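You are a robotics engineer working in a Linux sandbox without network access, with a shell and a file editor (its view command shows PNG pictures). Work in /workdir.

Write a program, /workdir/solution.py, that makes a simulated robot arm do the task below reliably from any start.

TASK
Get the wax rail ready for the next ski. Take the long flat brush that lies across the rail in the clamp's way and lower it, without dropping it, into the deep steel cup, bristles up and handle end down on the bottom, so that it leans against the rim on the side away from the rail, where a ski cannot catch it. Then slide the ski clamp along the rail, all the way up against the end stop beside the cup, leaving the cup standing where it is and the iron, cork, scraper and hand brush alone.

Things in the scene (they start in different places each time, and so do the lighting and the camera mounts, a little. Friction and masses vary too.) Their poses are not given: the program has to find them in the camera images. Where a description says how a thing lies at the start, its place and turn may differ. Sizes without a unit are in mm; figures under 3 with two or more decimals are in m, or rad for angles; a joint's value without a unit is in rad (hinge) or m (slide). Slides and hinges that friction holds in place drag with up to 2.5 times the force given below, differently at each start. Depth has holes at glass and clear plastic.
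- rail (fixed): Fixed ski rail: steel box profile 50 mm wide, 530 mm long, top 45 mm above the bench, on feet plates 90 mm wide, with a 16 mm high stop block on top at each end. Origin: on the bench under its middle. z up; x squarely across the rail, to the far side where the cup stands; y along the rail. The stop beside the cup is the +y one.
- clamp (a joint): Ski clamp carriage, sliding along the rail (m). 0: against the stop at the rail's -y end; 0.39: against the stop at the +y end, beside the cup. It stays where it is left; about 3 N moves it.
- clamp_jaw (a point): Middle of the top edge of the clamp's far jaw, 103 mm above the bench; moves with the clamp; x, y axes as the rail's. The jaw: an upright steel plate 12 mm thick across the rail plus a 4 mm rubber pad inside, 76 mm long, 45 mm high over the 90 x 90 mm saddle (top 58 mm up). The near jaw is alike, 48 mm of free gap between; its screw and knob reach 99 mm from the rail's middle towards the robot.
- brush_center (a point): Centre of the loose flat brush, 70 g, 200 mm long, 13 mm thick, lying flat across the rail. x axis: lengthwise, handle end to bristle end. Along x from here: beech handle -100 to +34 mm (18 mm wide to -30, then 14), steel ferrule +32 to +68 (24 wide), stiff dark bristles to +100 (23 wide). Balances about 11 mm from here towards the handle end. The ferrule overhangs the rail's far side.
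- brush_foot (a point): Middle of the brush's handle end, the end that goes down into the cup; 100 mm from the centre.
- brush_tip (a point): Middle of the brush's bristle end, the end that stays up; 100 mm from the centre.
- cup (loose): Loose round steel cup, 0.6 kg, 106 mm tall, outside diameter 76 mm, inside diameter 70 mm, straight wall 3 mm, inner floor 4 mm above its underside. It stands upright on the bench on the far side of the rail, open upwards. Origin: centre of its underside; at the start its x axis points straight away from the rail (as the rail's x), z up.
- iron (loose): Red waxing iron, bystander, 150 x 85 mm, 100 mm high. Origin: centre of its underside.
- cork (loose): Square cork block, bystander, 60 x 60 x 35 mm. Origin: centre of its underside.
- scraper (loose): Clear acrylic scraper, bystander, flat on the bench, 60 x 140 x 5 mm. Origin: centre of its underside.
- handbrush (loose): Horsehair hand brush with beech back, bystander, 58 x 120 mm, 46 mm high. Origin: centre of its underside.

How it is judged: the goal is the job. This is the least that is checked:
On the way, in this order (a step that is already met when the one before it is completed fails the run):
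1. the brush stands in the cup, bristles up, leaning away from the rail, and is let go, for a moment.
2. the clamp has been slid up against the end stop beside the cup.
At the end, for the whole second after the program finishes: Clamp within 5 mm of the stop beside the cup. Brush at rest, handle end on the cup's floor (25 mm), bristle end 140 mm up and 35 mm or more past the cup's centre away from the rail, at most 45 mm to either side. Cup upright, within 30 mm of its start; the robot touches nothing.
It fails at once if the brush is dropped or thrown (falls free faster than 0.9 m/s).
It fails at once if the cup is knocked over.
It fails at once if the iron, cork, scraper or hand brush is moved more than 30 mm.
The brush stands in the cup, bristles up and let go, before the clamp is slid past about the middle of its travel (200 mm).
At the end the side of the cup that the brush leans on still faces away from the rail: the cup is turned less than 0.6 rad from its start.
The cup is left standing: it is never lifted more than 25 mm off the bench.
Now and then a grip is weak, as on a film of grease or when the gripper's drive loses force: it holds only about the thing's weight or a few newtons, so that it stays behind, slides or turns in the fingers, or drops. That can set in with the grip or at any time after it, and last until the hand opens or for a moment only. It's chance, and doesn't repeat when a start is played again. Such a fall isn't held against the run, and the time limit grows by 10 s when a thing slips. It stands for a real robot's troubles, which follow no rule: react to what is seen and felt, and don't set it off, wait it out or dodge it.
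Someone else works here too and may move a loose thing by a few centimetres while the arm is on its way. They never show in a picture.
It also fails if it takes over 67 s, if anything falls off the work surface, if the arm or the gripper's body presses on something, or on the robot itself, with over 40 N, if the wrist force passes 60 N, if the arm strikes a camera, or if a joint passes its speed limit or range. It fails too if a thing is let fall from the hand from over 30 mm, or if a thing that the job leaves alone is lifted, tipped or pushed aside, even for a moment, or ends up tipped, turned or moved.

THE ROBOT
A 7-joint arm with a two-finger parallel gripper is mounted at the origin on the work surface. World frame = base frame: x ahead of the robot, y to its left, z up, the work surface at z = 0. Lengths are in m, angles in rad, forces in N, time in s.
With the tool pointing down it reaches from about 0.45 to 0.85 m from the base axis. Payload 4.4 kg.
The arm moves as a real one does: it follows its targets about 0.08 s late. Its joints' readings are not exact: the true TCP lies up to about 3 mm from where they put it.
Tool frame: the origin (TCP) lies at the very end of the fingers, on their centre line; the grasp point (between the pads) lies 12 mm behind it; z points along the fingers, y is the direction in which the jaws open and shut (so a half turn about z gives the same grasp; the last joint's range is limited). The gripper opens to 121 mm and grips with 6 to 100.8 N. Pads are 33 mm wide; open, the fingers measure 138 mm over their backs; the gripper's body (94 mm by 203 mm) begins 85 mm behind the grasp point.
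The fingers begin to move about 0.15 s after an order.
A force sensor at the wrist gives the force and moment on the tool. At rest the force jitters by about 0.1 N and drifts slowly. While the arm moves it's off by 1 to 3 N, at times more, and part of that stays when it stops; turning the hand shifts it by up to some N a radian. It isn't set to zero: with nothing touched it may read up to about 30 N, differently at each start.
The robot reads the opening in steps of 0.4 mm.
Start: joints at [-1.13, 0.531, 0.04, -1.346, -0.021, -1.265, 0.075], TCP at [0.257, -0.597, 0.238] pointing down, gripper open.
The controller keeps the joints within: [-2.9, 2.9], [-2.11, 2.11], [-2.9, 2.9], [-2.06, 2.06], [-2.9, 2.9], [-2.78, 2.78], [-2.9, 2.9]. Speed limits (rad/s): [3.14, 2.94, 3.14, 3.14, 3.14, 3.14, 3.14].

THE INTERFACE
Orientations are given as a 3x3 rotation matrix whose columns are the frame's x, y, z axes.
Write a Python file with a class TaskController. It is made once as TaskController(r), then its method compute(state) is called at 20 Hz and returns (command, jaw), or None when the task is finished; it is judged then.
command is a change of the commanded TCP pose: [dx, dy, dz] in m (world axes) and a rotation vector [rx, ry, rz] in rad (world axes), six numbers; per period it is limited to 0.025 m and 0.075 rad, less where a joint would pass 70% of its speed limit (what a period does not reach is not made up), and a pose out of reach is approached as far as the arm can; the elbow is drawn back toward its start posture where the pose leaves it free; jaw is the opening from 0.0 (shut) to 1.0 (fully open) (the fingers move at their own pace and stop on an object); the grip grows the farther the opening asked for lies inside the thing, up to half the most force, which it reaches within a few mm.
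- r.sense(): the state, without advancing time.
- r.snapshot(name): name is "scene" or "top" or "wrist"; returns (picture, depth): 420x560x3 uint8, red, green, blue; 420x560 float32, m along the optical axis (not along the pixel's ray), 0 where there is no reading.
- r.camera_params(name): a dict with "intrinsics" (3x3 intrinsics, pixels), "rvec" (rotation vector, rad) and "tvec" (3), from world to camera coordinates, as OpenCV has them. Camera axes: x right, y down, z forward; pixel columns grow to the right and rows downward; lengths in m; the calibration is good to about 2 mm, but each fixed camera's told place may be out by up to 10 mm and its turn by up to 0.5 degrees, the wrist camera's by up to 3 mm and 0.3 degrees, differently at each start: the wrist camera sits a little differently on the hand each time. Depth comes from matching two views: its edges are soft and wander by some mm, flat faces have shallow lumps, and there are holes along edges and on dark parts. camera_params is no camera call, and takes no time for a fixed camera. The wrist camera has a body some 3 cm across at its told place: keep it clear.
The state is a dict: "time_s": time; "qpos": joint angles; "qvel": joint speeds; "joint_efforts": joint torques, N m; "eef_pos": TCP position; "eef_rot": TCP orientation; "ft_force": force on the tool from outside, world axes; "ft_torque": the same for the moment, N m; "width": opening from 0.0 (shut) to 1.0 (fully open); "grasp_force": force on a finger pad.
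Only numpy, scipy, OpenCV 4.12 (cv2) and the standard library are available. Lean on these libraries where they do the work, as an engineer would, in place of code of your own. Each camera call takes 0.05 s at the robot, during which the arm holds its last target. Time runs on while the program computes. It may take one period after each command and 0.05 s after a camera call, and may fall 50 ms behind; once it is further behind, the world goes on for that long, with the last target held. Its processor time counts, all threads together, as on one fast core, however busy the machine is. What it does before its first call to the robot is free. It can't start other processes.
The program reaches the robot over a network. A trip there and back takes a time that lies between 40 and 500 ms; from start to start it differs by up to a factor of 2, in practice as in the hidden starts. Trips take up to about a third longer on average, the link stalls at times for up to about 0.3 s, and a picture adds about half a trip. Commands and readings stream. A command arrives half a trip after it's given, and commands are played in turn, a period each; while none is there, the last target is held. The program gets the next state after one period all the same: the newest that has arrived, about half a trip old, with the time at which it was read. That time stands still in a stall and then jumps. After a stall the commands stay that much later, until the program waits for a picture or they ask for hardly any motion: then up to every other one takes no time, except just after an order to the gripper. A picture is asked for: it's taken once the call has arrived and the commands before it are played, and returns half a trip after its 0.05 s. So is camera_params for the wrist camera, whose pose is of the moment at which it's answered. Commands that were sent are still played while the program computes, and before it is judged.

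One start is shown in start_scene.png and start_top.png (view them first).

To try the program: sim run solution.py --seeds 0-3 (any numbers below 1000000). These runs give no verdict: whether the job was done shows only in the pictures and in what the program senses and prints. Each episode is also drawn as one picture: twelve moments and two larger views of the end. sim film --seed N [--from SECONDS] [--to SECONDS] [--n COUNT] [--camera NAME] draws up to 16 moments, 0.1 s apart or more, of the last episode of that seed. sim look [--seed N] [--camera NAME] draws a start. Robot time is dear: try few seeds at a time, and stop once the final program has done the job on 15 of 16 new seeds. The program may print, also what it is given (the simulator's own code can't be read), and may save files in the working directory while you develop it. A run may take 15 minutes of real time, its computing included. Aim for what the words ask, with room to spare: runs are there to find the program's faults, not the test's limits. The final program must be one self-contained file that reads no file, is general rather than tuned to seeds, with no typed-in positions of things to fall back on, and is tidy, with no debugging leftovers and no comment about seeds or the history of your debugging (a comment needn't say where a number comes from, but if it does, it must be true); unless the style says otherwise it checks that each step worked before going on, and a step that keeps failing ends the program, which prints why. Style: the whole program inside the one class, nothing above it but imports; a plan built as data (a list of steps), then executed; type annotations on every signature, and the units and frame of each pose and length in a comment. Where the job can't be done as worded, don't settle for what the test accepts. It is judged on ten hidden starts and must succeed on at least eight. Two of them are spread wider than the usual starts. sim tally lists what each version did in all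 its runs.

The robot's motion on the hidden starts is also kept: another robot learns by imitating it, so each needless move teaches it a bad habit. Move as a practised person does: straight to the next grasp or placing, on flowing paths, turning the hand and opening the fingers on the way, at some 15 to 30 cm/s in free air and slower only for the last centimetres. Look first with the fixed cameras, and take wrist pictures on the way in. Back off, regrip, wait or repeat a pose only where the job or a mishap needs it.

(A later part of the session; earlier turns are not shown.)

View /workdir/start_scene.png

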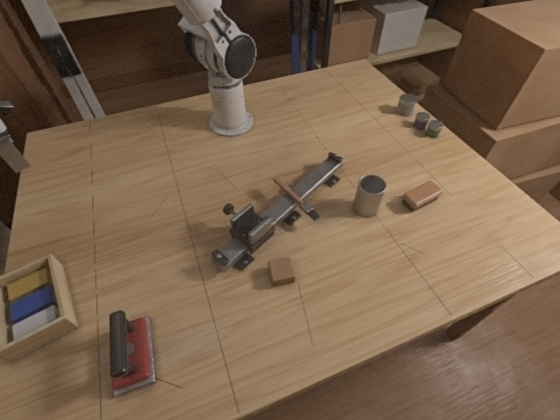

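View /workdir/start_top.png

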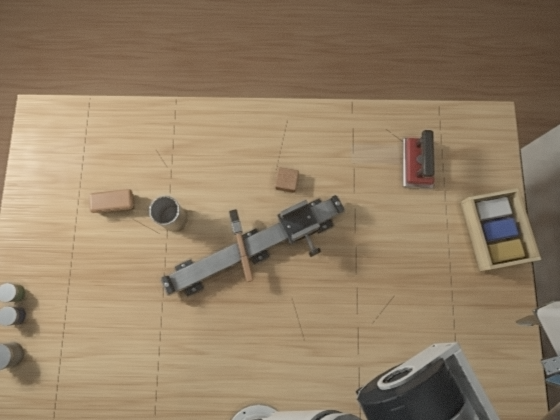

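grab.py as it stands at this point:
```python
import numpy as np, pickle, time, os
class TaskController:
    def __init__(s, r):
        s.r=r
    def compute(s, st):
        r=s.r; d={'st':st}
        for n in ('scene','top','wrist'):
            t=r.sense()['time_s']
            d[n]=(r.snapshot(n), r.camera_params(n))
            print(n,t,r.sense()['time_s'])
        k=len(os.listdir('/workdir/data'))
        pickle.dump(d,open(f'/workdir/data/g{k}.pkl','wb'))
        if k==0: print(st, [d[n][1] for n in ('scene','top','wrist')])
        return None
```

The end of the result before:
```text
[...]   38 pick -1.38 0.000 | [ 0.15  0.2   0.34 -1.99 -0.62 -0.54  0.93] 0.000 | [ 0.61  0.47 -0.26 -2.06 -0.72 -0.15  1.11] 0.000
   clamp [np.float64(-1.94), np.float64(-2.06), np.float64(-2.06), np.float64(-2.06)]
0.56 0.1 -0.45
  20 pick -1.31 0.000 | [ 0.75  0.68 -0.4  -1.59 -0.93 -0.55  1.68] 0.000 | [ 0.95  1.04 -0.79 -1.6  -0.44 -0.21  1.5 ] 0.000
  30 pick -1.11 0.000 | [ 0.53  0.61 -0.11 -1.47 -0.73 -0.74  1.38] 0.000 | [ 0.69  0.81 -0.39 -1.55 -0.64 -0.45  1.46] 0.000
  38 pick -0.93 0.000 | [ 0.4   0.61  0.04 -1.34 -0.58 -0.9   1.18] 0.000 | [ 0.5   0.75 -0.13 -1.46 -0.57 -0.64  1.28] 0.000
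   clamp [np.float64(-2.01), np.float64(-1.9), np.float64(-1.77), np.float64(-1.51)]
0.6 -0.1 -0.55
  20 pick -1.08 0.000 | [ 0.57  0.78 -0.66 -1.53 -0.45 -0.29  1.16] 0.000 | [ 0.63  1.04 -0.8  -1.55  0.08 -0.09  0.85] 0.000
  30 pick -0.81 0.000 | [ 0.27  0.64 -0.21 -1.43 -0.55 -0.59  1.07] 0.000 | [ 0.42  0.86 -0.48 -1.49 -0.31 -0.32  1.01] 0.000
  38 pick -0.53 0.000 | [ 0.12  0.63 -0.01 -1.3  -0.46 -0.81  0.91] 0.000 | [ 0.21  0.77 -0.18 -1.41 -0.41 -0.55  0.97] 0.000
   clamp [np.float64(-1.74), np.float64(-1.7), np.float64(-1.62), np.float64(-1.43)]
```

```bash
cd /workdir; cat > solution.py <<'E'
"""Stand the flat brush in the steel cup, then slide the ski clamp against its end stop."""
from typing import Any, Callable, Generator, NamedTuple, Optional, Sequence

import cv2
import numpy as np
from scipy.interpolate import BSpline
from scipy.optimize import least_squares
from scipy.spatial import cKDTree
from scipy.spatial.transform import Rotation


class TaskController:
    """Runs a list of steps; each is a generator of commands that checks its own result.

    Units: m, rad, s, N. Positions and directions are in the world frame unless marked:
    rail frame: origin on the bench under the rail's middle, x towards the cup's side, y along it;
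    tool frame: origin at the TCP, z along the fingers, y across the jaws, x to the wrist camera.
    """

    Commands = Generator[np.ndarray, None, None]
    Motion = Generator[np.ndarray, None, bool]  # returns True if the motion was not cut short

    class Failed(Exception):
        """A step did not work; `resume` overrides the plan's step to go back to."""

        def __init__(self, reason: str, resume: Optional[str] = None) -> None:
            super().__init__(reason)
            self.resume = resume

    class Step(NamedTuple):
        name: str
        action: Callable[[], Optional[Generator]]
        resume: str  # the step to go back to when this one fails
        tries: int  # failures of this step that end the program

    class Pose(NamedTuple):
        pos: np.ndarray  # TCP, m, world
        rot: np.ndarray  # columns: the tool's axes in the world

    class Brush(NamedTuple):
        foot: np.ndarray  # middle of the handle end, m; world, or tool frame while held
        axis: np.ndarray  # unit vector from foot to bristle tip, same frame

    class View(NamedTuple):
        points: np.ndarray  # what stands above the bench, N x 3, m, world
        smooth: np.ndarray  # per point: not on a depth edge
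        shade: np.ndarray  # per point: brightness, 0..255
        eye: np.ndarray  # the camera's place, m, world

    PERIOD = 0.05  # s
    UP = np.array([0.0, 0.0, 1.0])

    # Things; lengths in m. A box is (centre, half size).
    RAIL_TOP = 0.045
    RAIL_LENGTH = 0.53
    RAIL_BOXES = np.array([  # rail frame: profile, the two stops, the strip of the feet plates
        [[0, 0, 0.0225], [0.025, 0.265, 0.0225]],
        [[0, 0.2525, 0.054], [0.025, 0.0125, 0.011]],
        [[0, -0.2525, 0.054], [0.025, 0.0125, 0.011]],
        [[0, 0, 0.002], [0.045, 0.23, 0.002]]])
    CLAMP_BOXES = np.array([  # rail frame, y from the clamp's middle: body, screw and knob
        [[0, 0, 0.0665], [0.045, 0.045, 0.0365]],
        [[-0.072, 0, 0.08], [0.027, 0.018, 0.018]]])
    CLAMP_END = 0.195  # rail y of the clamp's middle at the stop beside the cup
    JAW_X = 0.032  # rail x of the far jaw's middle
    JAW_HALF_LENGTH = 0.038
    CUP_HEIGHT, CUP_OUTER, CUP_INNER, CUP_FLOOR = 0.106, 0.038, 0.035, 0.004
    BRUSH_LENGTH, BRUSH_HALF_THICKNESS = 0.2, 0.0065
    FERRULE = 0.152  # from the brush's foot to where it is gripped

    # Hand and arm; lengths in m.
    MAX_OPENING = 0.121
    PAD_DEPTH = 0.012  # grasp point behind the TCP
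    PAD_HALF_WIDTH = 0.0165
    FINGER_THICKNESS = 0.011
    BODY_BOX = np.array([[[0, 0, -0.167], [0.047, 0.1015, 0.07]]])  # tool frame
    SHOULDER = np.array([0.0, 0.0, 0.287])  # world
    WRIST_DEPTH = 0.376  # wrist centre behind the TCP
    WRIST_REACH = (0.495, 0.86)  # from the shoulder, with the elbow well inside its range
    MAX_TWIST = 2.65  # rad, hand's yaw from the arm's bearing, within the last joint's range

    # Motion.
    FREE_SPEED = 0.28  # m/s
    CREEP_SPEED = 0.016  # m/s, when feeling for a contact
    ACCELERATION = 0.6  # m/s^2
    TURN_RADIUS = 0.27  # m of path that one rad of turning counts as
    PICK_TILT = 0.56  # rad, preferred lean of the hand towards the bristles at the pick
    LOOK_DISTANCE = 0.13  # m, back from the grasp along the fingers
    CLEAR_HEIGHT = 0.135  # m above the bench: clear of the cup, the clamp and the iron
    LEAN = 0.40  # rad from upright: the brush all but touches the rim
    FOOT_OFFSET = 0.019  # m from the cup's centre towards the rail, on the cup's floor
    PUSH_TILT = 0.2  # rad, hand leaning outwards, which spares the elbow near the base
    PUSH_HEIGHT = 0.078  # m, TCP above the bench: over the stops, below the jaw's top

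    def __init__(self, r: Any) -> None:
        self.robot = r
        self.rng = np.random.default_rng(0)
        self.state: dict = {}
        self.target = self.Pose(np.zeros(3), np.eye(3))  # the commanded pose
        self.opening = self.MAX_OPENING  # m, commanded
        self.rays: dict = {}  # per camera: pixel rays at unit depth, camera frame
        self.mounts: dict = {}  # per camera: (rotation, place); the wrist's in the tool frame
        self.views: list = []  # fixed-camera views not yet searched for the brush
        self.aligned = False  # the fixed cameras have been matched to the wrist camera
        self.rail_origin, self.rail_axes = np.zeros(3), np.eye(3)  # rail frame in the world
        self.clamp_y = 0.0  # m, rail frame, the clamp's middle
        self.cup = np.zeros(3)  # m, world, centre of the underside
        self.clutter = np.zeros((0, 3))  # m, world, points on the things to leave alone
        self.brush: Optional[TaskController.Brush] = None  # world, while it lies free
        self.hold: Optional[TaskController.Brush] = None  # tool frame, while it is held
        self.slipped = False  # the brush has moved in the fingers since it was gripped
        self.plan = [
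            self.Step("survey", self._survey, "survey", 3),
            self.Step("find brush", self._find_brush, "find brush", 4),
            self.Step("approach brush", self._approach_brush, "find brush", 4),
            self.Step("grip brush", self._grip_brush, "approach brush", 5),
            self.Step("carry brush", self._carry_brush, "find brush", 4),
            self.Step("aim", self._aim, "carry brush", 6),
            self.Step("lower brush", self._lower_brush, "carry brush", 4),
            self.Step("let go", self._let_go, "let go", 2),
            self.Step("go behind clamp", self._go_behind_clamp, "go behind clamp", 3),
            self.Step("check brush", self._check_brush, "find brush", 4),
            self.Step("push clamp", self._push_clamp, "go behind clamp", 3),
        ]
        self.commands = self._execute()

    def compute(self, state: dict) -> Optional[tuple]:
        self.state = state
        command = next(self.commands, None)
        return None if command is None else (command, self.opening / self.MAX_OPENING)

    def _execute(self) -> Commands:
        self.target = self._pose()
        names = [step.name for step in self.plan]
        failures = dict.fromkeys(names, 0)
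        index = 0
        while index < len(self.plan):
            step = self.plan[index]
            try:
                yield from step.action() or ()
                index += 1
            except self.Failed as failure:
                failures[step.name] += 1
                print(f"{self.state['time_s']:.1f} s, {step.name}: {failure}")
                if failures[step.name] >= step.tries:
                    print(f"Giving up: '{step.name}' failed {step.tries} times.")
                    return
                index = names.index(failure.resume or step.resume)
        print(f"{self.state['time_s']:.1f} s, done: brush in the cup, clamp at the stop.")

    # ------------------------------------------------------------------ steps

    def _survey(self) -> None:
        """Find rail, clamp, cup and bystanders with the fixed cameras."""
        scene, top = self._look("scene"), self._look("top")
        self._locate_rail(scene)
        self.clamp_y = self._locate_clamp(scene)
        self.cup = self._locate_cup(scene)
        mismatch = self._locate_cup(top) - self.cup
        if np.linalg.norm(mismatch) > 0.04:
            raise self.Failed("the fixed cameras disagree about the cup")
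        self._shift_camera("top", -mismatch)
        self._shift_scene(mismatch / 2)
        self.views = [scene._replace(points=scene.points + mismatch / 2),
                      top._replace(points=top.points - mismatch / 2)]
        points = np.vstack([view.points[self._loose(view)] for view in self.views])
        local = self._in_rail(points)
        across_rail = (np.abs(local[:, 0]) < 0.135) & (np.abs(local[:, 1]) < 0.2)
        self.clutter = points[~(across_rail & (local[:, 2] > 0.04))]

    def _find_brush(self) -> Commands:
        """Find the brush wherever it lies; after a mishap, with the hand raised out of the way."""
        if not self.views:
            self.opening, self.hold = 0.06, None
            raised = self.target.pos.copy()
            raised[2] = max(raised[2], 0.24)
            yield from self._move([self.Pose(raised, self.target.rot)])
            yield from self._settle(0.4)
            self.views = [self._look("scene"), self._look("top"), self._look("wrist")]
            self.cup = self._locate_cup(self.views[0], self.cup)
        views, self.views = self.views, []
        self.brush = self._locate_brush(views)
        if self.brush is None:
            aside = self._from_rail([0.05, -0.3, 0.26])
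            yield from self._move([self.Pose(aside, self._push_rotation())])
            raise self.Failed("the brush is not in sight")
        if self._brush_is_stowed(self.brush):
            raise self.Failed("the brush already stands in the cup", "go behind clamp")

    def _approach_brush(self) -> Commands:
        """Go to a hand's breadth from the grasp and measure the brush with the wrist camera."""
        grasp, opening = self._choose_grasp()
        self.opening = max(opening, 0.06)
        place = grasp.pos - self.LOOK_DISTANCE * grasp.rot[:, 2]
        if not self.aligned:  # keep the cup in the picture
            along = self.rail_axes[:, 1]
            place = place + along * np.clip((self.cup - place) @ along - 0.175, 0, 0.06)
        yield from self._move(self._route_to(self.Pose(place, grasp.rot)))
        yield from self._settle()
        wrist = self._look("wrist")
        self.cup = self._locate_cup(self._look("scene"), self.cup)
        if not self.aligned:
            self._align_fixed_cameras(wrist)
        self.brush = self._locate_brush([wrist], self.brush)
        if self.brush is None:
            raise self.Failed("the wrist camera does not see the brush")

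    def _grip_brush(self) -> Commands:
        """Come down along the fingers and close them on the ferrule."""
        grasp, self.opening = self._choose_grasp()
        lead_in = [self.Pose(grasp.pos - back * grasp.rot[:, 2], grasp.rot) for back in (0.07, 0.03)]
        reached = yield from self._move(lead_in + [grasp], speed=0.2, slow=(0.015, 0.06),
                                        abort=self._force_guard(12.0))
        if not reached:
            yield from self._yield_to_contact()
            raise self.Failed("the fingers met something on the way down")
        self.opening = 0.0
        yield from self._wait_for(self._fingers_are_shut, 1.5)
        yield from self._wait_for(self._grip_is_firm, 0.3)
        pose = self._pose()
        self.hold = self._centred(self.Brush((self.brush.foot - pose.pos) @ pose.rot,
                                             self.brush.axis @ pose.rot))
        self.slipped = False
        trouble = self._grip_trouble()
        if trouble:
            self.opening, self.hold = 0.05, None
            yield from self._wait_for(self._fingers_are_open, 1.0)
            raise self.Failed(trouble)

    def _carry_brush(self) -> Commands:
        """Lift the brush and turn it bristles up on the way, until its foot is over the cup."""
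        goal = self._placing_pose(self._entry_foot(self.CLEAR_HEIGHT), self._entry_lean())
        halfway = self._decode((self._encode(self.target) + self._encode(goal)) / 2)
        route = [self._raised(self.target, self.CLEAR_HEIGHT - 0.01),
                 self._raised(halfway, self.CLEAR_HEIGHT + 0.01), goal]
        if not (yield from self._move(route, abort=self._hand_is_empty)):
            raise self.Failed("the brush slipped out of the fingers")

    def _aim(self) -> Commands:
        """Check the cup's place and the brush's seat in the fingers just before going in."""
        yield from self._settle()
        self.cup = self._locate_cup(self._look("scene"), self.cup)
        if self._hold_has_changed():
            raise self.Failed("the brush has moved in the fingers")

    def _lower_brush(self) -> Commands:
        """Lower the foot through the middle of the rim onto the floor, leaning the brush outwards."""
        lean = self._entry_lean()
        rest = self.cup - self.FOOT_OFFSET * self.rail_axes[:, 0] + (self.CUP_FLOOR + 0.003) * self.UP
        route = [self._placing_pose(foot, lean) for foot in (
            self._entry_foot(self.CLEAR_HEIGHT - 0.005), self._entry_foot(self.CUP_HEIGHT),
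            rest + 0.005 * self.UP)]
        if not (yield from self._move(route, speed=0.13, slow=(0.012, 0.05), arrive=self.CREEP_SPEED,
                                      abort=self._force_guard(6.0))):
            yield from self._yield_to_contact()
            if self._held_foot()[2] > 0.02:
                raise self.Failed("the brush met something above the cup's floor")
        else:
            yield from self._creep(-self.UP, 0.016, self.state["ft_force"] @ self.UP + 2.0)
        if lean < self.LEAN:  # tip it over to the rim about its foot
            yield from self._move([self._placing_pose(self._held_foot(), angle) for angle in
                                   np.linspace(lean, self.LEAN, 4)[1:]], speed=0.12)
        if self._hold_has_changed() and not self._brush_is_stowed(self._held_brush()):
            raise self.Failed("the brush has moved in the fingers")

    def _let_go(self) -> Commands:
        self.opening, self.hold = 0.055, None
        if not (yield from self._wait_for(self._fingers_are_open, 1.5)):
            raise self.Failed("the fingers do not open")

    def _go_behind_clamp(self) -> Commands:
        """Draw back along the fingers and come down, fingers shut, behind the far jaw."""
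        start = self.target
        behind = self._push_pose(self.clamp_y - 0.022)
        back = [self.Pose(start.pos - depth * start.rot[:, 2], start.rot) for depth in (0.04, 0.085)]
        above = [self.Pose(behind.pos + height * self.UP, behind.rot) for height in (0.1, 0.04)]
        if not (yield from self._move(back + above + [behind], slow=(0.015, 0.1), shut_after=0.12,
                                      abort=self._force_guard(15.0))):
            yield from self._yield_to_contact()
            raise self.Failed("the hand met something on the way")

    def _check_brush(self) -> Commands:
        """With the arm away from the cup, make sure of the brush before the clamp is moved."""
        yield from self._settle()
        self.views = [self._look("scene"), self._look("top")]
        self.cup = self._locate_cup(self.views[0], self.cup)
        brush = self._locate_brush(self.views, around_cup=True)
        if brush is None or not self._brush_is_stowed(brush):
            raise self.Failed("the brush does not lean in the cup as it should")

    def _push_clamp(self) -> Commands:
        """Push the clamp along the rail until the stop is felt, lift off and check by eye."""
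        along = self.rail_axes[:, 1]
        free = self.state["ft_force"] @ -along
        touch, short = self._push_pose(self.clamp_y), self._push_pose(self.CLAMP_END - 0.006)
        yield from self._move([touch], speed=0.08, arrive=0.08)
        slid = yield from self._move([short], speed=0.2, depart=0.08, slow=(0.015, 0.05),
                                     arrive=self.CREEP_SPEED, abort=self._force_guard(28.0))
        drag = float(np.clip(self.state["ft_force"] @ -along - free, 4.0, 10.0))
        felt = slid and (yield from self._creep(along, 0.035, free + drag + 5.0))
        clear = self.target.pos - 0.025 * along
        yield from self._move([self.Pose(clear, self.target.rot),
                               self.Pose(clear + 0.07 * self.UP, self.target.rot)], speed=0.2)
        self.clamp_y = self._locate_clamp(self._look("scene"))
        if not (felt or not slid) or abs(self.clamp_y - self.CLAMP_END) > 0.015:
            raise self.Failed("the clamp has not reached the stop")

    # ------------------------------------------------------------------ choosing poses

    def _choose_grasp(self) -> tuple:
        """The (pose, opening in m) on the ferrule that best keeps clear of things and in reach."""
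        ferrule = self.brush.foot + self.FERRULE * self.brush.axis
        obstacles = self._obstacles()
        obstacles = obstacles[np.linalg.norm(obstacles - ferrule, axis=1) < 0.25]
        bearing = np.arctan2(ferrule[1], ferrule[0])
        twist = self._wrap(np.arctan2(self.brush.axis[1], self.brush.axis[0]) - bearing)
        if self.brush.axis[2] > 0.7 and abs(twist) > np.pi / 2:  # upright: either face will do
            twist = self._wrap(twist + np.pi)
        yaw = bearing + np.clip(twist, -self.MAX_TWIST, self.MAX_TWIST)
        preferred = self.PICK_TILT - max(np.arcsin(self.brush.axis[2]) - 0.4, 0.0)
        best = (np.inf, None, None)
        for tilt in np.arange(-0.35, 0.65, 0.07):
            rot = Rotation.from_euler("ZYX", [yaw, tilt, np.pi]).as_matrix()
            pos = ferrule + self.PAD_DEPTH * rot[:, 2]
            pos[2] = max(pos[2], 0.003 + self.PAD_HALF_WIDTH * abs(np.sin(tilt)))
            local = (obstacles - pos) @ rot
            cost = (abs(tilt - preferred) + 30 * self._overreach(self.Pose(pos, rot))
                    + 150 * max(0.016 - self._gap(local, self.BODY_BOX).min(initial=1.0), 0.0))
            local = local[np.abs(local[:, 0]) < 0.03]
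            for opening in (0.06, 0.046, 0.034):
                gap = self._gap(local, self._finger_boxes(opening)).min(initial=1.0)
                total = cost + 10 * (0.06 - opening) + 100 * max(0.005 - gap, 0.0)
                if total < best[0]:
                    best = (total, self.Pose(pos, rot), opening)
        return best[1], best[2]

    def _placing_pose(self, foot: np.ndarray, lean: float) -> Pose:
        """The pose that has the held brush's foot at `foot`, leaning by `lean` away from the rail.

        The hand is rolled about the brush no more than it takes to keep the cup's floor in reach.
        """
        side = np.array([0.0, -1.0, 0.0])
        in_tool = np.column_stack([np.cross(side, self.hold.axis), side, self.hold.axis])

        def pose(place: np.ndarray, angle: float, roll: float) -> "TaskController.Pose":
            rot = self.rail_axes @ Rotation.from_euler("YZ", [angle, roll]).as_matrix() @ in_tool.T
            return self.Pose(place - rot @ self.hold.foot, rot)

        floor = self.cup - self.FOOT_OFFSET * self.rail_axes[:, 0]
        rolls = np.linspace(-1.2, 1.2, 25)
        costs = [abs(roll + 0.15) + 40 * self._overreach(pose(floor, self._entry_lean(), roll))
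                 for roll in rolls]
        return pose(foot, lean, rolls[np.argmin(costs)])

    def _entry_lean(self) -> float:
        """A brush that turns in the fingers can only be relied on to hang straight down."""
        return 0.0 if self.slipped else self.LEAN

    def _entry_foot(self, height: float) -> np.ndarray:
        return self.cup + height * self.UP

    def _push_rotation(self) -> np.ndarray:
        return self.rail_axes @ Rotation.from_euler("YX", [self.PUSH_TILT, np.pi]).as_matrix()

    def _push_pose(self, clamp_y: float) -> Pose:
        """The shut fingers' back on the far jaw's end, with the clamp's middle at rail y `clamp_y`."""
        y = clamp_y - self.JAW_HALF_LENGTH - self.FINGER_THICKNESS
        return self.Pose(self._from_rail([self.JAW_X - 0.003, y, self.PUSH_HEIGHT]), self._push_rotation())

    def _route_to(self, goal: Pose) -> list:
        """Straight to `goal`, rising first only if the hand starts among the things."""
        start = self.target
        if start.pos[2] > self.CLEAR_HEIGHT + 0.06 and goal.pos[2] > self.CLEAR_HEIGHT:
            return [goal]
        if np.linalg.norm(goal.pos - start.pos) < self.LOOK_DISTANCE + 0.03 and goal.pos[2] > start.pos[2]:
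            return [goal]
        height = self.CLEAR_HEIGHT + 0.05
        return [self.Pose(np.append(pose.pos[:2], max(pose.pos[2], height)), pose.rot)
                for pose in (start, goal)] + [goal]

    def _raised(self, pose: Pose, height: float) -> Pose:
        """`pose`, lifted if need be to have all of the held brush at least `height` above the bench."""
        ends = self.hold.foot + np.outer([0.0, self.BRUSH_LENGTH], self.hold.axis)
        lowest = (ends @ pose.rot.T + pose.pos)[:, 2].min()
        return self.Pose(pose.pos + max(height - lowest, 0.0) * self.UP, pose.rot)

    def _overreach(self, pose: Pose) -> float:
        """How far (m) the wrist would be outside the range in which the elbow is at ease."""
        span = np.linalg.norm(pose.pos - self.WRIST_DEPTH * pose.rot[:, 2] - self.SHOULDER)
        return max(self.WRIST_REACH[0] - span, span - self.WRIST_REACH[1], 0.0)

    def _obstacles(self) -> np.ndarray:
        """Points (m, world) on the bystanders, the tops of rail and clamp, and the cup's wall."""
        tops = [np.mgrid[x - dx:x + dx + 1e-4:0.009, y - dy:y + dy + 1e-4:0.009, z + dz:z + dz:1j]
                .reshape(3, -1).T for (x, y, z), (dx, dy, dz) in self._rail_boxes()]
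        angle, height = np.mgrid[0:2 * np.pi:28j, 0.02:self.CUP_HEIGHT:5j].reshape(2, -1)
        wall = np.column_stack([self.CUP_OUTER * np.cos(angle), self.CUP_OUTER * np.sin(angle), height])
        return np.vstack([self.clutter[::3], self._from_rail(np.vstack(tops)), self.cup + wall])

    # ------------------------------------------------------------------ the hand's senses

    def _pose(self) -> Pose:
        return self.Pose(np.array(self.state["eef_pos"]), np.array(self.state["eef_rot"]))

    def _width(self) -> float:
        """The measured opening, m."""
        return self.state["width"] * self.MAX_OPENING

    def _hand_is_empty(self) -> bool:
        return self._width() < 0.008

    def _fingers_are_shut(self) -> bool:
        return self._hand_is_empty() or (self._width() < 0.032 and self.state["grasp_force"] > 1.0)

    def _fingers_are_open(self) -> bool:
        return self._width() > 0.04

    def _grip_is_firm(self) -> bool:
        return self.state["grasp_force"] > 30.0

    def _force_guard(self, limit: float) -> Callable[[], bool]:
        """A test for the wrist force having changed by more than `limit` (N) from now."""
        before = np.array(self.state["ft_force"])

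        def exceeded() -> bool:
            return bool(np.linalg.norm(self.state["ft_force"] - before) > limit)

        return exceeded

    def _grip_trouble(self) -> str:
        """What is wrong with the grip just made; empty if nothing is."""
        if self._hand_is_empty():
            return "the fingers closed on nothing"
        if not self._grip_is_firm():
            return "the grip is weak"
        if not 0.0232 < self._width() < 0.026:  # not squarely across the ferrule
            self.hold = self._locate_held_brush() or self.hold
            if not 0.135 < -self.hold.foot @ self.hold.axis + self.PAD_DEPTH * -self.hold.axis[2] < 0.185:
                return "the fingers missed the ferrule"
        return ""

    def _held_brush(self) -> Brush:
        """The held brush in the world, as the commanded pose puts it."""
        return self.Brush(self._held_foot(), self.target.rot @ self.hold.axis)

    def _held_foot(self) -> np.ndarray:
        return self.target.pos + self.target.rot @ self.hold.foot

    def _hold_has_changed(self) -> bool:
        """Look at the brush in the fingers and, if it has slid or turned, take its new seat."""
        seen = self._locate_held_brush()
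        if self._hand_is_empty():
            raise self.Failed("the brush slipped out of the fingers", "find brush")
        if seen is None:
            return False
        turn = np.arccos(np.clip(seen.axis @ self.hold.axis, -1, 1))
        slide = (seen.foot - self.hold.foot + self.BRUSH_LENGTH * (seen.axis - self.hold.axis)) @ seen.axis
        if turn < 0.08 and abs(slide) < 0.007:
            return False
        self.hold, self.slipped = seen, self.slipped or turn > 0.15
        return True

    def _brush_is_stowed(self, brush: Brush) -> bool:
        """Foot down in the cup and tip well out on the side away from the rail."""
        foot = (brush.foot - self.cup) @ self.rail_axes
        tip = foot + self.BRUSH_LENGTH * brush.axis @ self.rail_axes
        return bool(np.hypot(foot[0], foot[1]) < 0.06 and foot[2] < 0.03
                    and tip[2] > 0.15 and tip[0] > 0.04 and abs(tip[1]) < 0.038)

    # ------------------------------------------------------------------ vision

    def _look(self, camera: str) -> View:
        """Take a picture and turn it into points, with the bench levelled to z = 0."""
        first = camera not in self.mounts
        if first:
            self._load_camera(camera)
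        picture, depth = self.robot.snapshot(camera)
        self.state = self.robot.sense()
        rot, eye = self.mounts[camera]
        if camera == "wrist":
            hand = self._pose()
            rot, eye = hand.rot @ rot, hand.pos + hand.rot @ eye
        rays, focal = self.rays[camera]
        stride = 2 if camera == "wrist" else 1
        patch = np.ones((3, 3), np.uint8)
        relief = cv2.dilate(depth, patch) - cv2.erode(np.where(depth > 0, depth, 9).astype("f4"), patch)
        pick = np.s_[::stride, ::stride]
        depth = depth[pick].ravel()
        points = (rays[pick].reshape(-1, 3) * depth[:, None]) @ rot.T.astype("f4") + eye.astype("f4")
        x, y, z = points.T
        inside = (depth > 0) & (x > 0.2) & (x < 0.95) & (np.abs(y) < 0.55)
        bench = points[inside & (np.abs(z) < 0.025)][::9]
        if camera != "wrist" and first:
            turn, drop = self._level(bench - eye)
            self.mounts[camera] = (turn @ rot, np.append(eye[:2], -drop))
            points = (points - eye) @ turn.T + self.mounts[camera][1]
            eye = self.mounts[camera][1]
        elif camera == "wrist" and self.hold is None and len(bench) > 100:
            points[:, 2] -= np.median(bench[:, 2])
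        keep = inside & (points[:, 2] > 0.007) & (points[:, 2] < (0.5 if camera == "wrist" else 0.215))
        smooth = relief[pick].ravel()[keep] < 6.0 * depth[keep] / focal
        shade = picture[pick].reshape(-1, 3)[keep].mean(axis=1)
        return self.View(points[keep].astype(float), smooth, shade, eye)

    def _load_camera(self, camera: str) -> None:
        """Read a camera's calibration; for the wrist camera the arm must be at rest."""
        params = self.robot.camera_params(camera)
        matrix = np.asarray(params["intrinsics"])
        rot = cv2.Rodrigues(np.asarray(params["rvec"], float))[0].T
        eye = -rot @ np.asarray(params["tvec"], float).ravel()
        if camera == "wrist":
            hand = self._pose()
            rot, eye = hand.rot.T @ rot, (eye - hand.pos) @ hand.rot
        row, column = np.mgrid[:420, :560].astype("f4")
        rays = np.dstack([(column - matrix[0, 2]) / matrix[0, 0], (row - matrix[1, 2]) / matrix[1, 1],
                          np.ones_like(row)])
        self.rays[camera] = (rays.astype("f4"), matrix[0, 0])
        self.mounts[camera] = (rot, eye)

    def _level(self, bench: np.ndarray) -> tuple:
        """The (rotation, height in m) that make bench points, given from the camera, level."""
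        terms = np.column_stack([bench[:, :2], np.ones(len(bench))])
        near = np.ones(len(bench), bool)
        for tolerance in (0.01, 0.005, 0.005):
            plane = np.linalg.lstsq(terms[near], bench[near, 2], rcond=None)[0]
            near = np.abs(terms @ plane - bench[:, 2]) < tolerance
        return Rotation.from_rotvec([-plane[1], plane[0], 0.0]).as_matrix(), plane[2]

    def _shift_camera(self, camera: str, shift: np.ndarray) -> None:
        rot, eye = self.mounts[camera]
        self.mounts[camera] = (rot, eye + shift)

    def _shift_scene(self, shift: np.ndarray) -> None:
        """Move both fixed cameras, and all that they have found, by `shift` (m, world)."""
        for camera in ("scene", "top"):
            self._shift_camera(camera, shift)
        self.rail_origin = self.rail_origin + shift
        self.cup = self.cup + shift
        self.clutter = self.clutter + shift

    def _align_fixed_cameras(self, wrist: View) -> None:
        """Take out the fixed cameras' mounting error: the wrist camera sees the same cup better."""
        points = wrist.points[wrist.smooth]
        wall = points[(points[:, 2] > 0.012) & (points[:, 2] < self.CUP_HEIGHT - 0.008)
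                      & (np.linalg.norm(points[:, :2] - self.cup[:2], axis=1) < self.CUP_OUTER + 0.018)]
        if len(wall) < 100:
            return
        centre, fits = self._fit_cup(wall, self.cup, wrist.eye)
        spokes = wall[fits, :2] - centre[:2]
        arc = len(np.unique(np.round(np.arctan2(spokes[:, 1], spokes[:, 0]) / 0.1))) * 0.1  # rad
        if arc > 1.0 and np.linalg.norm(centre - self.cup) < 0.022:
            self._shift_scene(centre - self.cup)
            self.aligned = True

    def _locate_rail(self, view: View) -> None:
        """The longest straight strip at the rail's height, refined on its top and far side."""
        points = view.points
        top = points[view.smooth & (np.abs(points[:, 2] - self.RAIL_TOP) < 0.006), :2]
        edges = np.arange(-1.2, 1.2, 0.005)
        best = (0, 0.0, 0.0)
        for yaw in np.arange(-1.2, 1.2, 0.025):
            counts = np.histogram(top @ [np.cos(yaw), np.sin(yaw)], len(edges), (-1.2, 1.2))[0]
            strip = np.convolve(counts, np.ones(11), "same")
            best = max(best, (strip.max(), yaw, edges[strip.argmax()] + 0.0025))
        count, yaw, offset = best
        if count < 300:
            raise self.Failed("the rail is not in sight")

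        def in_strip(guess: np.ndarray, cloud: np.ndarray) -> np.ndarray:
            return cloud @ Rotation.from_euler("z", guess[0]).as_matrix() - [guess[1], 0, 0]

        def misfit(guess: np.ndarray) -> np.ndarray:
            x, _, z = in_strip(guess, faces).T
            return np.maximum(np.abs(x) - 0.025, z - self.RAIL_TOP)

        x, y, z = in_strip(np.array([yaw, offset]), points).T
        ends = self._longest_run(y[(np.abs(x) < 0.025) & (z > 0.036)], 0.04)
        faces = points[view.smooth & (np.abs(x) < 0.04) & (y > ends[0]) & (y < ends[1])
                       & (z > 0.014) & (z < 0.033) & (x > 0.005)]
        fit = least_squares(misfit, [yaw, offset], loss="cauchy", f_scale=0.002).x
        x, y, z = in_strip(fit, points).T
        ends = self._longest_run(y[(np.abs(x) < 0.02) & (z > 0.04)], 0.04)
        if abs(ends[1] - ends[0] - self.RAIL_LENGTH) > 0.04:
            raise self.Failed("the strip found is not as long as the rail")
        self.rail_axes = Rotation.from_euler("z", fit[0]).as_matrix()
        self.rail_origin = self.rail_axes @ [fit[1], np.mean(ends), 0.0]

    def _locate_clamp(self, view: View) -> float:
        """Rail y (m) of the clamp's middle, from the outer face of its far jaw."""
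        x, y, z = self._in_rail(view.points).T
        face = y[(np.abs(x - 0.04) < 0.008) & (np.abs(y) < 0.26) & (z > 0.07) & (z < 0.1)]
        if len(face) < 30:
            raise self.Failed("the clamp is not in sight")
        return float(np.mean(self._longest_run(face, 0.01)))

    def _locate_cup(self, view: View, near: Optional[np.ndarray] = None) -> np.ndarray:
        """The cup's centre (m, world): a hollow ring beyond the rail, or close to `near`."""
        points = view.points[(view.points[:, 2] > 0.055) & (view.points[:, 2] < self.CUP_HEIGHT + 0.004)]
        if near is None:
            x, y, _ = self._in_rail(points).T
            points = points[(x > 0.055) & (x < 0.36) & (y > -0.1) & (y < 0.42)]
        else:
            points = points[np.linalg.norm((points - near)[:, :2], axis=1) < 0.12]
        if len(points) < 40:
            raise self.Failed("the cup is not in sight")
        cell = 0.003  # m
        corner = points[:, :2].min(axis=0) - 0.04
        index = ((points[:, :2] - corner) / cell).astype(int)
        grid = np.zeros(index.max(axis=0) + 15, "f4")
        grid[tuple(index.T)] = 1
        radius = np.hypot(*np.mgrid[-18:19, -18:19]) * cell
        ring = np.where(np.abs(radius - self.CUP_INNER - 0.001) < 0.005, 1.0, -0.3 * (radius < 0.054))
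        votes = cv2.filter2D(grid, -1, ring, borderType=cv2.BORDER_CONSTANT)
        guess = np.append(corner + (np.array(np.unravel_index(votes.argmax(), votes.shape)) + 0.5) * cell, 0)
        wall = view.points[(view.points[:, 2] > 0.03) & (view.points[:, 2] < self.CUP_HEIGHT - 0.012)]
        wall = wall[np.abs(np.linalg.norm((wall - guess)[:, :2], axis=1) - self.CUP_INNER) < 0.011]
        if len(wall) < 40:
            raise self.Failed("the cup is not in sight")
        return self._fit_cup(wall, guess, view.eye)[0]

    def _fit_cup(self, wall: np.ndarray, guess: np.ndarray, eye: np.ndarray) -> tuple:
        """The cup's centre (m, world) from points on its wall, and which of them fit."""
        outside = np.sum((wall - guess)[:, :2] * (eye - wall)[:, :2], axis=1) > 0
        radius = np.where(outside, self.CUP_OUTER, self.CUP_INNER)

        def misfit(centre: np.ndarray) -> np.ndarray:
            return np.linalg.norm(wall[:, :2] - centre, axis=1) - radius

        fit = least_squares(misfit, guess[:2], loss="cauchy", f_scale=0.002)
        return np.append(fit.x, 0.0), np.abs(fit.fun) < 0.003

    def _loose(self, view: View) -> np.ndarray:
        """Per point: on none of rail, clamp, cup, hand and bystanders."""
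        loose = view.smooth.copy()
        points = view.points[loose]
        hand = self._pose()
        in_tool = (points - hand.pos) @ hand.rot
        free = ((self._gap(self._in_rail(points), self._rail_boxes()) > 0.006)
                & ((np.linalg.norm((points - self.cup)[:, :2], axis=1) > self.CUP_OUTER + 0.012)
                   | (points[:, 2] > self.CUP_HEIGHT + 0.008))
                & (self._gap(in_tool, self._finger_boxes(self._width())) > 0.012)
                & (in_tool[:, 2] > -0.07) | (points[:, 2] < 0))
        free |= False
        if len(self.clutter):
            free[free] = np.isinf(cKDTree(self.clutter).query(points[free], distance_upper_bound=0.01)[0])
        loose[loose] = free
        return loose

    def _locate_brush(self, views: Sequence[View], near: Optional[Brush] = None,
                      around_cup: bool = False) -> Optional[Brush]:
        """The brush (world) as the longest thin run of loose points; `near` is a rough estimate."""
        masks = [self._loose(view) for view in views]
        points = np.vstack([view.points[mask] for view, mask in zip(views, masks)])
        shade = np.concatenate([view.shade[mask] for view, mask in zip(views, masks)])
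        keep = points[:, 2] < 0.215
        if near is not None:
            along = np.clip((points - near.foot) @ near.axis, 0, self.BRUSH_LENGTH)
            keep &= np.linalg.norm(points - near.foot - np.outer(along, near.axis), axis=1) < 0.07
        if around_cup:
            keep &= (np.linalg.norm((points - self.cup)[:, :2], axis=1) < 0.12) & (points[:, 2] > 0.11)
        points, shade = points[keep], shade[keep]
        line = self._fit_line(points, 0.015)
        if line is None:
            return None
        centre, axis, on = line
        along, shade = (points[on] - centre) @ axis, shade[on]
        low, high = np.percentile(along, [0.5, 99.5])
        if abs(axis[2]) > 0.7:  # standing: the end in sight is the upper one
            forward = axis[2] > 0
        elif near is not None:
            forward = axis @ near.axis > 0
        elif high - low > 0.12:  # the bristles are the darker end
            forward = np.median(shade[along > high - 0.025]) < np.median(shade[along < low + 0.025])
        else:
            return None
        tip = centre + axis * (high if forward else low)
        axis = axis if forward else -axis
        if abs(axis[2]) < 0.08:  # lying flat
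            tip[2], axis = centre[2], self._unit(axis * [1, 1, 0])
        tip = tip - self.BRUSH_HALF_THICKNESS * self._unit(self.UP - axis[2] * axis)
        return self.Brush(tip - self.BRUSH_LENGTH * axis, axis)

    def _locate_held_brush(self) -> Optional[Brush]:
        """The brush (tool frame) from the strip of it that the wrist camera sees between the fingers."""
        view = self._look("wrist")
        hand = self._pose()
        local = (view.points - hand.pos) @ hand.rot
        grasp = np.array([0.0, 0.0, -self.PAD_DEPTH])
        off_cup = ((np.linalg.norm((view.points - self.cup)[:, :2], axis=1) > self.CUP_OUTER + 0.01)
                   | (view.points[:, 2] > self.CUP_HEIGHT + 0.005))
        strip = local[(np.abs(local[:, 1]) < 0.005) & (local[:, 2] > -0.085) & view.smooth & off_cup
                      & (np.linalg.norm(local - grasp, axis=1) < 0.11)
                      & (self._gap(self._in_rail(view.points), self._rail_boxes()) > 0.006)] * [1, 0, 1]
        line = self._fit_line(strip, 0.002, through=grasp)
        if line is None:
            return None
        centre, axis, _ = line
        axis = axis * np.sign(axis @ [1.0, 0.0, -1.5])
        inwards = np.cross(axis, [0.0, 1.0, 0.0])
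        centre = centre + self.BRUSH_HALF_THICKNESS * inwards
        body = strip[np.abs((strip - centre) @ inwards) < 0.012]
        tip = np.percentile((body - centre) @ axis, 99)
        return self.Brush(centre + (tip - self.BRUSH_LENGTH) * axis, axis)

    def _fit_line(self, points: np.ndarray, radius: float,
                  through: Optional[np.ndarray] = None) -> Optional[tuple]:
        """(centre, direction, members) of the line with the longest stretch of points within `radius`."""
        if len(points) < 15:
            return None
        sample = points[self.rng.permutation(len(points))[:500]]
        first, second = sample[self.rng.integers(len(sample), size=(2, 200))]
        length = np.linalg.norm(second - first, axis=1)
        axes = (second - first) / np.maximum(length, 1e-6)[:, None]
        usable = length > 0.015
        if through is not None:
            usable &= np.linalg.norm(np.cross(through - first, axes), axis=1) < 0.028
        if not usable.any():
            return None
        first, axes = first[usable], axes[usable]
        offsets = sample[None] - first[:, None]
        along = np.einsum("lpk,lk->lp", offsets, axes)
        near = (np.sum(offsets ** 2, axis=2) - along ** 2 < (0.7 * radius) ** 2) & (np.abs(along) < 0.2)
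        covered = np.zeros((len(first), 81), bool)  # 5 mm bins along each line
        covered[np.nonzero(near)[0], np.round(along[near] / 0.005).astype(int) + 40] = True
        best = np.argmax(covered.sum(axis=1) + 10 * near.mean(axis=1))
        centre, axis = first[best], axes[best]
        for _ in range(4):
            along = (points - centre) @ axis
            on = np.linalg.norm(points - centre - np.outer(along, axis), axis=1) < radius
            low, high = self._longest_run(along[on], 0.075)
            on &= (along >= low) & (along <= high)
            if on.sum() < 15 or high - low < 0.025:
                return None
            axis, centre = cv2.fitLine(points[on].astype("f4"), cv2.DIST_L2, 0, 0.01, 0.01
                                       ).reshape(2, 3).astype(float)
        return centre, axis, on

    # ------------------------------------------------------------------ motion

    def _move(self, route: Sequence[Pose], speed: float = FREE_SPEED, depart: float = 0.0,
              arrive: float = 0.0, slow: tuple = (0.0, FREE_SPEED), shut_after: float = np.inf,
              abort: Optional[Callable[[], bool]] = None) -> Motion:
        """Follow a smooth curve that rounds the poses of `route` and ends on the last.

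        speed, depart, arrive: m/s on the way and at the two ends; slow: (length in m, speed in m/s)
        of the last stretch; shut_after: m of path after which the fingers are shut.
        """
        control = np.array([self._encode(pose) for pose in [self.target, *route]])
        degree = min(2, len(route))
        knots = np.pad(np.linspace(0, 1, len(control) - degree + 1), degree, "edge")
        path = BSpline(knots, control, degree)(np.linspace(0, 1, 240))
        change = np.diff(path, axis=0)
        steps = np.maximum(np.linalg.norm(change[:, :3], axis=1),
                           self.TURN_RADIUS * np.linalg.norm(change[:, 3:], axis=1)) + 1e-9
        distance = np.append(0.0, np.cumsum(steps))
        bend = np.linalg.norm(np.diff(change[:, :3] / steps[:, None], axis=0), axis=1) / steps[1:]  # 1/m
        limit = np.sqrt(2 * self.ACCELERATION / np.pad(bend + 1e-6, 1, "edge")).clip(0.05, speed)
        limit[distance > distance[-1] - slow[0]] = min(slow[1], speed)
        limit[0], limit[-1] = depart, arrive
        reachable = limit ** 2 + 2 * self.ACCELERATION * np.abs(distance[:, None] - distance)
        pace = np.sqrt(reachable.min(axis=1))
        times = np.append(0.0, np.cumsum(2 * steps / (pace[1:] + pace[:-1])))
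        for time in np.linspace(0, times[-1], max(round(times[-1] / self.PERIOD), 1) + 1)[1:]:
            if abort is not None and abort():
                return False
            if np.interp(time, times, distance) > shut_after:
                self.opening = 0.0
            yield self._command(self._decode(np.array([np.interp(time, times, x) for x in path.T])))
        return True

    def _creep(self, direction: np.ndarray, distance: float, force: float) -> Motion:
        """Go slowly along `direction`, at most `distance`, until the reading against it passes `force`."""
        stride = self.CREEP_SPEED * self.PERIOD
        for _ in range(round(distance / stride)):
            if self.state["ft_force"] @ -direction > force:
                return True
            yield self._command(self.Pose(self.target.pos + stride * direction, self.target.rot))
        yield from self._settle(0.2)
        return bool(self.state["ft_force"] @ -direction > force)

    def _yield_to_contact(self) -> Commands:
        """Take the load off after an unforeseen contact."""
        yield from self._move([self._pose()])

    def _settle(self, least: float = 0.0) -> Commands:
        """Wait until the arm has all but caught up; if it stops short, go on from where it is."""
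        start = self.state["time_s"]
        while True:
            pose, waited = self._pose(), self.state["time_s"] - start
            lag = max(np.linalg.norm(pose.pos - self.target.pos),
                      self.TURN_RADIUS * np.linalg.norm(cv2.Rodrigues(pose.rot @ self.target.rot.T)[0]))
            if waited >= least and lag < 0.006:
                return
            if waited > 0.7 and np.abs(self.state["qvel"]).max() < 0.1 or waited > 2.0:
                self.target = pose
                return
            yield np.zeros(6)

    def _wait_for(self, condition: Callable[[], bool], timeout: float) -> Motion:
        start = self.state["time_s"]
        while not condition():
            if self.state["time_s"] - start > timeout:
                return False
            yield np.zeros(6)
        return True

    def _command(self, pose: Pose) -> np.ndarray:
        """The change (m, rad, world axes) that makes `pose` the commanded one."""
        turn = Rotation.from_matrix(pose.rot @ self.target.rot.T).as_rotvec()
        command = np.append(pose.pos - self.target.pos, turn)
        self.target = pose
        return command

    def _encode(self, pose: Pose) -> np.ndarray:
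        """[x, y, z, tilt about x, tilt about y, yaw]: blending these stays in the last joint's range."""
        hinge = np.cross(-self.UP, pose.rot[:, 2])
        tilt = self._unit(hinge) * np.arctan2(np.linalg.norm(hinge), -pose.rot[2, 2])
        heading = Rotation.from_rotvec(-tilt).apply(pose.rot[:, 0])
        bearing = np.arctan2(pose.pos[1], pose.pos[0])
        yaw = bearing + self._wrap(np.arctan2(heading[1], heading[0]) - bearing)
        return np.r_[pose.pos, tilt[:2], yaw]

    def _decode(self, code: np.ndarray) -> Pose:
        rot = Rotation.from_rotvec([code[3], code[4], 0.0]) * Rotation.from_euler("ZX", [code[5], np.pi])
        return self.Pose(code[:3], rot.as_matrix())

    # ------------------------------------------------------------------ geometry

    def _in_rail(self, points: np.ndarray) -> np.ndarray:
        return (points - self.rail_origin) @ self.rail_axes

    def _from_rail(self, points: Sequence) -> np.ndarray:
        return np.asarray(points) @ self.rail_axes.T + self.rail_origin

    def _rail_boxes(self) -> np.ndarray:
        """Rail and clamp as boxes, m, rail frame."""
        return np.vstack([self.RAIL_BOXES, self.CLAMP_BOXES + [[0, self.clamp_y, 0], [0, 0, 0]]])

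    def _finger_boxes(self, opening: float) -> np.ndarray:
        """The two fingers as boxes, m, tool frame."""
        y, half = (opening + self.FINGER_THICKNESS) / 2, self.FINGER_THICKNESS / 2
        return np.array([[[0, side * y, -0.05], [self.PAD_HALF_WIDTH, half, 0.05]] for side in (-1, 1)])

    def _centred(self, brush: Brush) -> Brush:
        """A brush (tool frame) as the closing fingers leave it: in the plane midway between them."""
        axis = self._unit(brush.axis * [1, 0, 1])
        ferrule = (brush.foot + self.FERRULE * brush.axis) * [1, 0, 1]
        return self.Brush(ferrule - self.FERRULE * axis, axis)

    @staticmethod
    def _gap(points: np.ndarray, boxes: np.ndarray) -> np.ndarray:
        """Per point: how far (m) outside the nearest box, axis by axis; negative inside."""
        x, y, z = points.T
        return np.minimum.reduce([
            np.maximum.reduce([np.abs(x - cx) - dx, np.abs(y - cy) - dy, np.abs(z - cz) - dz])
            for (cx, cy, cz), (dx, dy, dz) in boxes])

    @staticmethod
    def _longest_run(values: np.ndarray, gap: float) -> tuple:
        """First and last of the fullest run of values that has no hole wider than `gap`."""
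        values = np.sort(values)
        run = max(np.split(values, np.nonzero(np.diff(values) > gap)[0] + 1), key=len)
        return (run[0], run[-1]) if len(run) else (0.0, 0.0)

    @staticmethod
    def _unit(vector: np.ndarray) -> np.ndarray:
        return vector / max(np.linalg.norm(vector), 1e-9)

    @staticmethod
    def _wrap(angle: float) -> float:
        return (angle + np.pi) % (2 * np.pi) - np.pi
E
python3 - <<'E'
s=open('/workdir/solution.py').read()
s=s.replace('''                & (in_tool[:, 2] > -0.07) | (points[:, 2] < 0))
        free |= False
''','''                & (self._gap(in_tool, self.BODY_BOX) > 0.03))
''')
s=s.replace('''        scene, top = self._look("scene"), self._look("top")
        self._locate_rail''','''        self._load_camera("wrist")
        scene, top = self._look("scene"), self._look("top")
        self._locate_rail''')
open('/workdir/solution.py','w').write(s)
E
cat > off.py <<'E'
import pickle,numpy as np,time,cv2
from solution import TaskController as T
np.set_printoptions(precision=4,suppress=True,linewidth=200)
class R:
    def __init__(s,d):s.d=d
    def snapshot(s,n):s.n=n;return s.d[n][0]
    def camera_params(s,n):return s.d[n][1]
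    def sense(s):return s.d.get('st_'+s.n,s.d['st'])
def start(d):
    c=T(R(d));c.state=d['st'];c.target=c._pose();t=time.process_time();c._survey();t1=time.process_time();v=c.views;list(c._find_brush());t2=time.process_time();g,o=c._choose_grasp();t3=time.process_time()
    print('rail',c.rail_origin,np.arctan2(c.rail_axes[1,0],c.rail_axes[0,0]).round(3),'cl',round(c.clamp_y,4),'cup',c._in_rail(c.cup),'br',c._in_rail(c.brush.foot+.1*c.brush.axis),c.brush.axis@c.rail_axes,'tilt',np.arccos(-g.rot[2,2]).round(2),o,np.diff([t,t1,t2,t3]).round(3))
    return c,v
if __name__=='__main__':
  for k in range(8): start(pickle.load(open(f'data/g{k}.pkl','rb')))
  log,pics=pickle.load(open('ex2.pkl','rb'))
  c,_=start(pics['start'])
  for k in('look0','look','pre'):
    c.robot.d=pics[k];w=c._look('wrist');c.aligned=False
    if k!='look0':c.cup=c._locate_cup(c._look('scene'),c.cup)
    c0=c.cup;t=time.process_time();c._align_fixed_cameras(w);b=c._locate_brush([w],c.brush);print(k,c.aligned,c.cup-c0,c.cup,b,time.process_time()-t)
  c.robot.d=pics['closed'];c.state=pics['closed']['st'];p=c._pose();c.hold=c._centred(c.Brush((b.foot-p.pos)@p.rot,b.axis@p.rot));print(c.hold)
  for k in('closed','lift','over','in','down'):
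    c.robot.d=pics[k];t=time.process_time();print(k,c._locate_held_brush(),c._locate_cup(c._look('scene'),c.cup),time.process_time()-t)
  c.hold=None
  for k in('back','cl'):
    c.robot.d=pics[k];v=[c._look(n) for n in('scene','top','wrist')];c.cup=c._locate_cup(v[0],c.cup)
    for u in(v[:1],v[1:2],v[:2],v[2:]):
        b=c._locate_brush(u,around_cup=True);print(k,c.cup,b and ((b.foot-c.cup)@c.rail_axes,(b.foot+.2*b.axis-c.cup)@c.rail_axes))
    c.aligned=False;c0=c.cup;c._align_fixed_cameras(v[2]);print(c.cup-c0)
  c.robot.d=pics['stop'];print(c._locate_clamp(c._look('scene')),c._in_rail(log[513][0]['eef_pos']))
E
OMP_NUM_THREADS=1 OPENBLAS_NUM_THREADS=1 python3 off.py
```

```text
rail [ 0.4702 -0.0731  0.    ] -0.216 cl -0.1382 cup [0.1757 0.1789 0.    ] br [0.0194 0.0252 0.0488] [0.9994 0.0338 0.    ] tilt 0.35 0.06 [0.274 0.027 0.01 ]
rail [ 0.4679 -0.0838  0.    ] 0.127 cl -0.1899 cup [0.1532 0.146  0.    ] br [0.0071 0.0138 0.0489] [0.9912 0.1327 0.    ] tilt 0.14 0.06 [0.206 0.031 0.009]
rail [0.4634 0.0596 0.    ] -0.252 cl -0.1766 cup [0.1542 0.1706 0.    ] br [0.0128 0.0367 0.0478] [1.     0.0069 0.    ] tilt 0.14 0.06 [0.172 0.026 0.009]
rail [ 0.4758 -0.046   0.    ] -0.123 cl -0.1525 cup [0.1671 0.1594 0.    ] br [ 0.014  -0.0024  0.0486] [ 0.991  -0.1341  0.    ] tilt 0.56 0.06 [0.246 0.026 0.009]
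rail [ 0.4944 -0.0722  0.    ] 0.144 cl -0.1491 cup [0.1654 0.1873 0.    ] br [0.008  0.041  0.0484] [0.9752 0.2215 0.    ] tilt 0.42 0.06 [0.295 0.027 0.009]
rail [0.5485 0.0389 0.    ] 0.21 cl -0.1743 cup [0.1631 0.1387 0.    ] br [ 0.0146 -0.0199  0.0487] [0.9801 0.1984 0.    ] tilt 0.35 0.06 [0.321 0.025 0.01 ]
rail [ 0.4848 -0.0305  0.    ] 0.032 cl -0.1911 cup [0.1776 0.1635 0.    ] br [0.0107 0.0107 0.0482] [ 0.9664 -0.2571  0.    ] tilt 0.56 0.06 [0.255 0.027 0.009]
rail [0.5034 0.1046 0.    ] 0.43 cl -0.1296 cup [0.1717 0.1177 0.    ] br [0.0067 0.0349 0.0485] [ 0.9913 -0.1314  0.    ] tilt 0.14 0.06 [0.307 0.025 0.009]
rail [ 0.4712 -0.0741  0.    ] -0.213 cl -0.1373 cup [0.1763 0.1802 0.    ] br [0.0146 0.0264 0.0481] [0.9997 0.0248 0.    ] tilt 0.42 0.06 [0.156 0.024 0.01 ]
look0 True [-0.0098  0.0085  0.    ] [0.6719 0.0733 0.    ] Brush(foot=array([ 0.3907, -0.029 ,  0.051 ]), axis=array([ 0.9847, -0.1743, -0.    ])) 0.02744919099999965
look True [-0.      0.0015  0.    ] [0.6714 0.074  0.    ] Brush(foot=array([ 0.3906, -0.0287,  0.0509]), axis=array([ 0.9851, -0.1722, -0.    ])) 0.02593660299999989
pre True [ 0.0007 -0.0013  0.    ] [0.6722 0.0727 0.    ] Brush(foot=array([ 0.3914, -0.0297,  0.0507]), axis=array([ 0.9859, -0.1671, -0.    ])) 0.027055869000000676
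Brush(foot=array([-0.1544, -0.    ,  0.0368]), axis=array([ 0.9511,  0.    , -0.3089]))
closed Brush(foot=array([-0.0948,  0.    ,  0.0115]), axis=array([ 0.9607,  0.    , -0.2774])) [0.672  0.0733 0.    ] 0.05761078799999986
lift Brush(foot=array([-0.1568,  0.    ,  0.0299]), axis=array([ 0.9598,  0.    , -0.2806])) [0.6727 0.0728 0.    ] 0.058580974999999924
over Brush(foot=array([-0.1573,  0.    ,  0.0283]), axis=array([ 0.9623,  0.    , -0.272 ])) [0.6718 0.0728 0.    ] 0.05378026300000016
in Brush(foot=array([-0.1571,  0.    ,  0.0296]), axis=array([ 0.9603,  0.    , -0.2789])) [0.6725 0.0728 0.    ] 0.05159449000000027
down Brush(foot=array([-0.1602,  0.    ,  0.0166]), axis=array([ 0.9806,  0.    , -0.1959])) [0.6722 0.0741 0.    ] 0.0552573289999998
back [0.6722 0.0735 0.    ] None
back [0.6722 0.0735 0.    ] (array([-0.0289, -0.0207, -0.0004]), array([0.0668, 0.0033, 0.1736]))
back [0.6722 0.0735 0.    ] (array([-0.0279, -0.0194,  0.0026]), array([0.0685, 0.0032, 0.1764]))
back [0.6722 0.0735 0.    ] (array([-0.0342, -0.0048,  0.0075]), array([0.0683, 0.0037, 0.1791]))
[-0.0023  0.0003  0.    ]
cl [0.6695 0.0738 0.    ] None
cl [0.6695 0.0738 0.    ] (array([-0.0399, -0.0115,  0.0049]), array([0.0669, 0.0018, 0.1735]))
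cl [0.6695 0.0738 0.    ] (array([-0.0397, -0.0077,  0.0109]), array([0.0706, 0.0007, 0.1775]))
cl [0.6695 0.0738 0.    ] None
[0. 0. 0.]
Traceback (most recent call last):
  File "/workdir/off.py", line 30, in <module>
    c.robot.d=pics['stop'];print(c._locate_clamp(c._look('scene')),c._in_rail(log[513][0]['eef_pos']))
                                                 ~~~~~~~^^^^^^^^^
  File "/workdir/solution.py", line 478, in _look
    picture, depth = self.robot.snapshot(camera)
                     ~~~~~~~~~~~~~~~~~~~^^^^^^^^
  File "/workdir/off.py", line 6, in snapshot
    def snapshot(s,n):s.n=n;return s.d[n][0]
                                   ~~~^^^
KeyError: 'scene'
```

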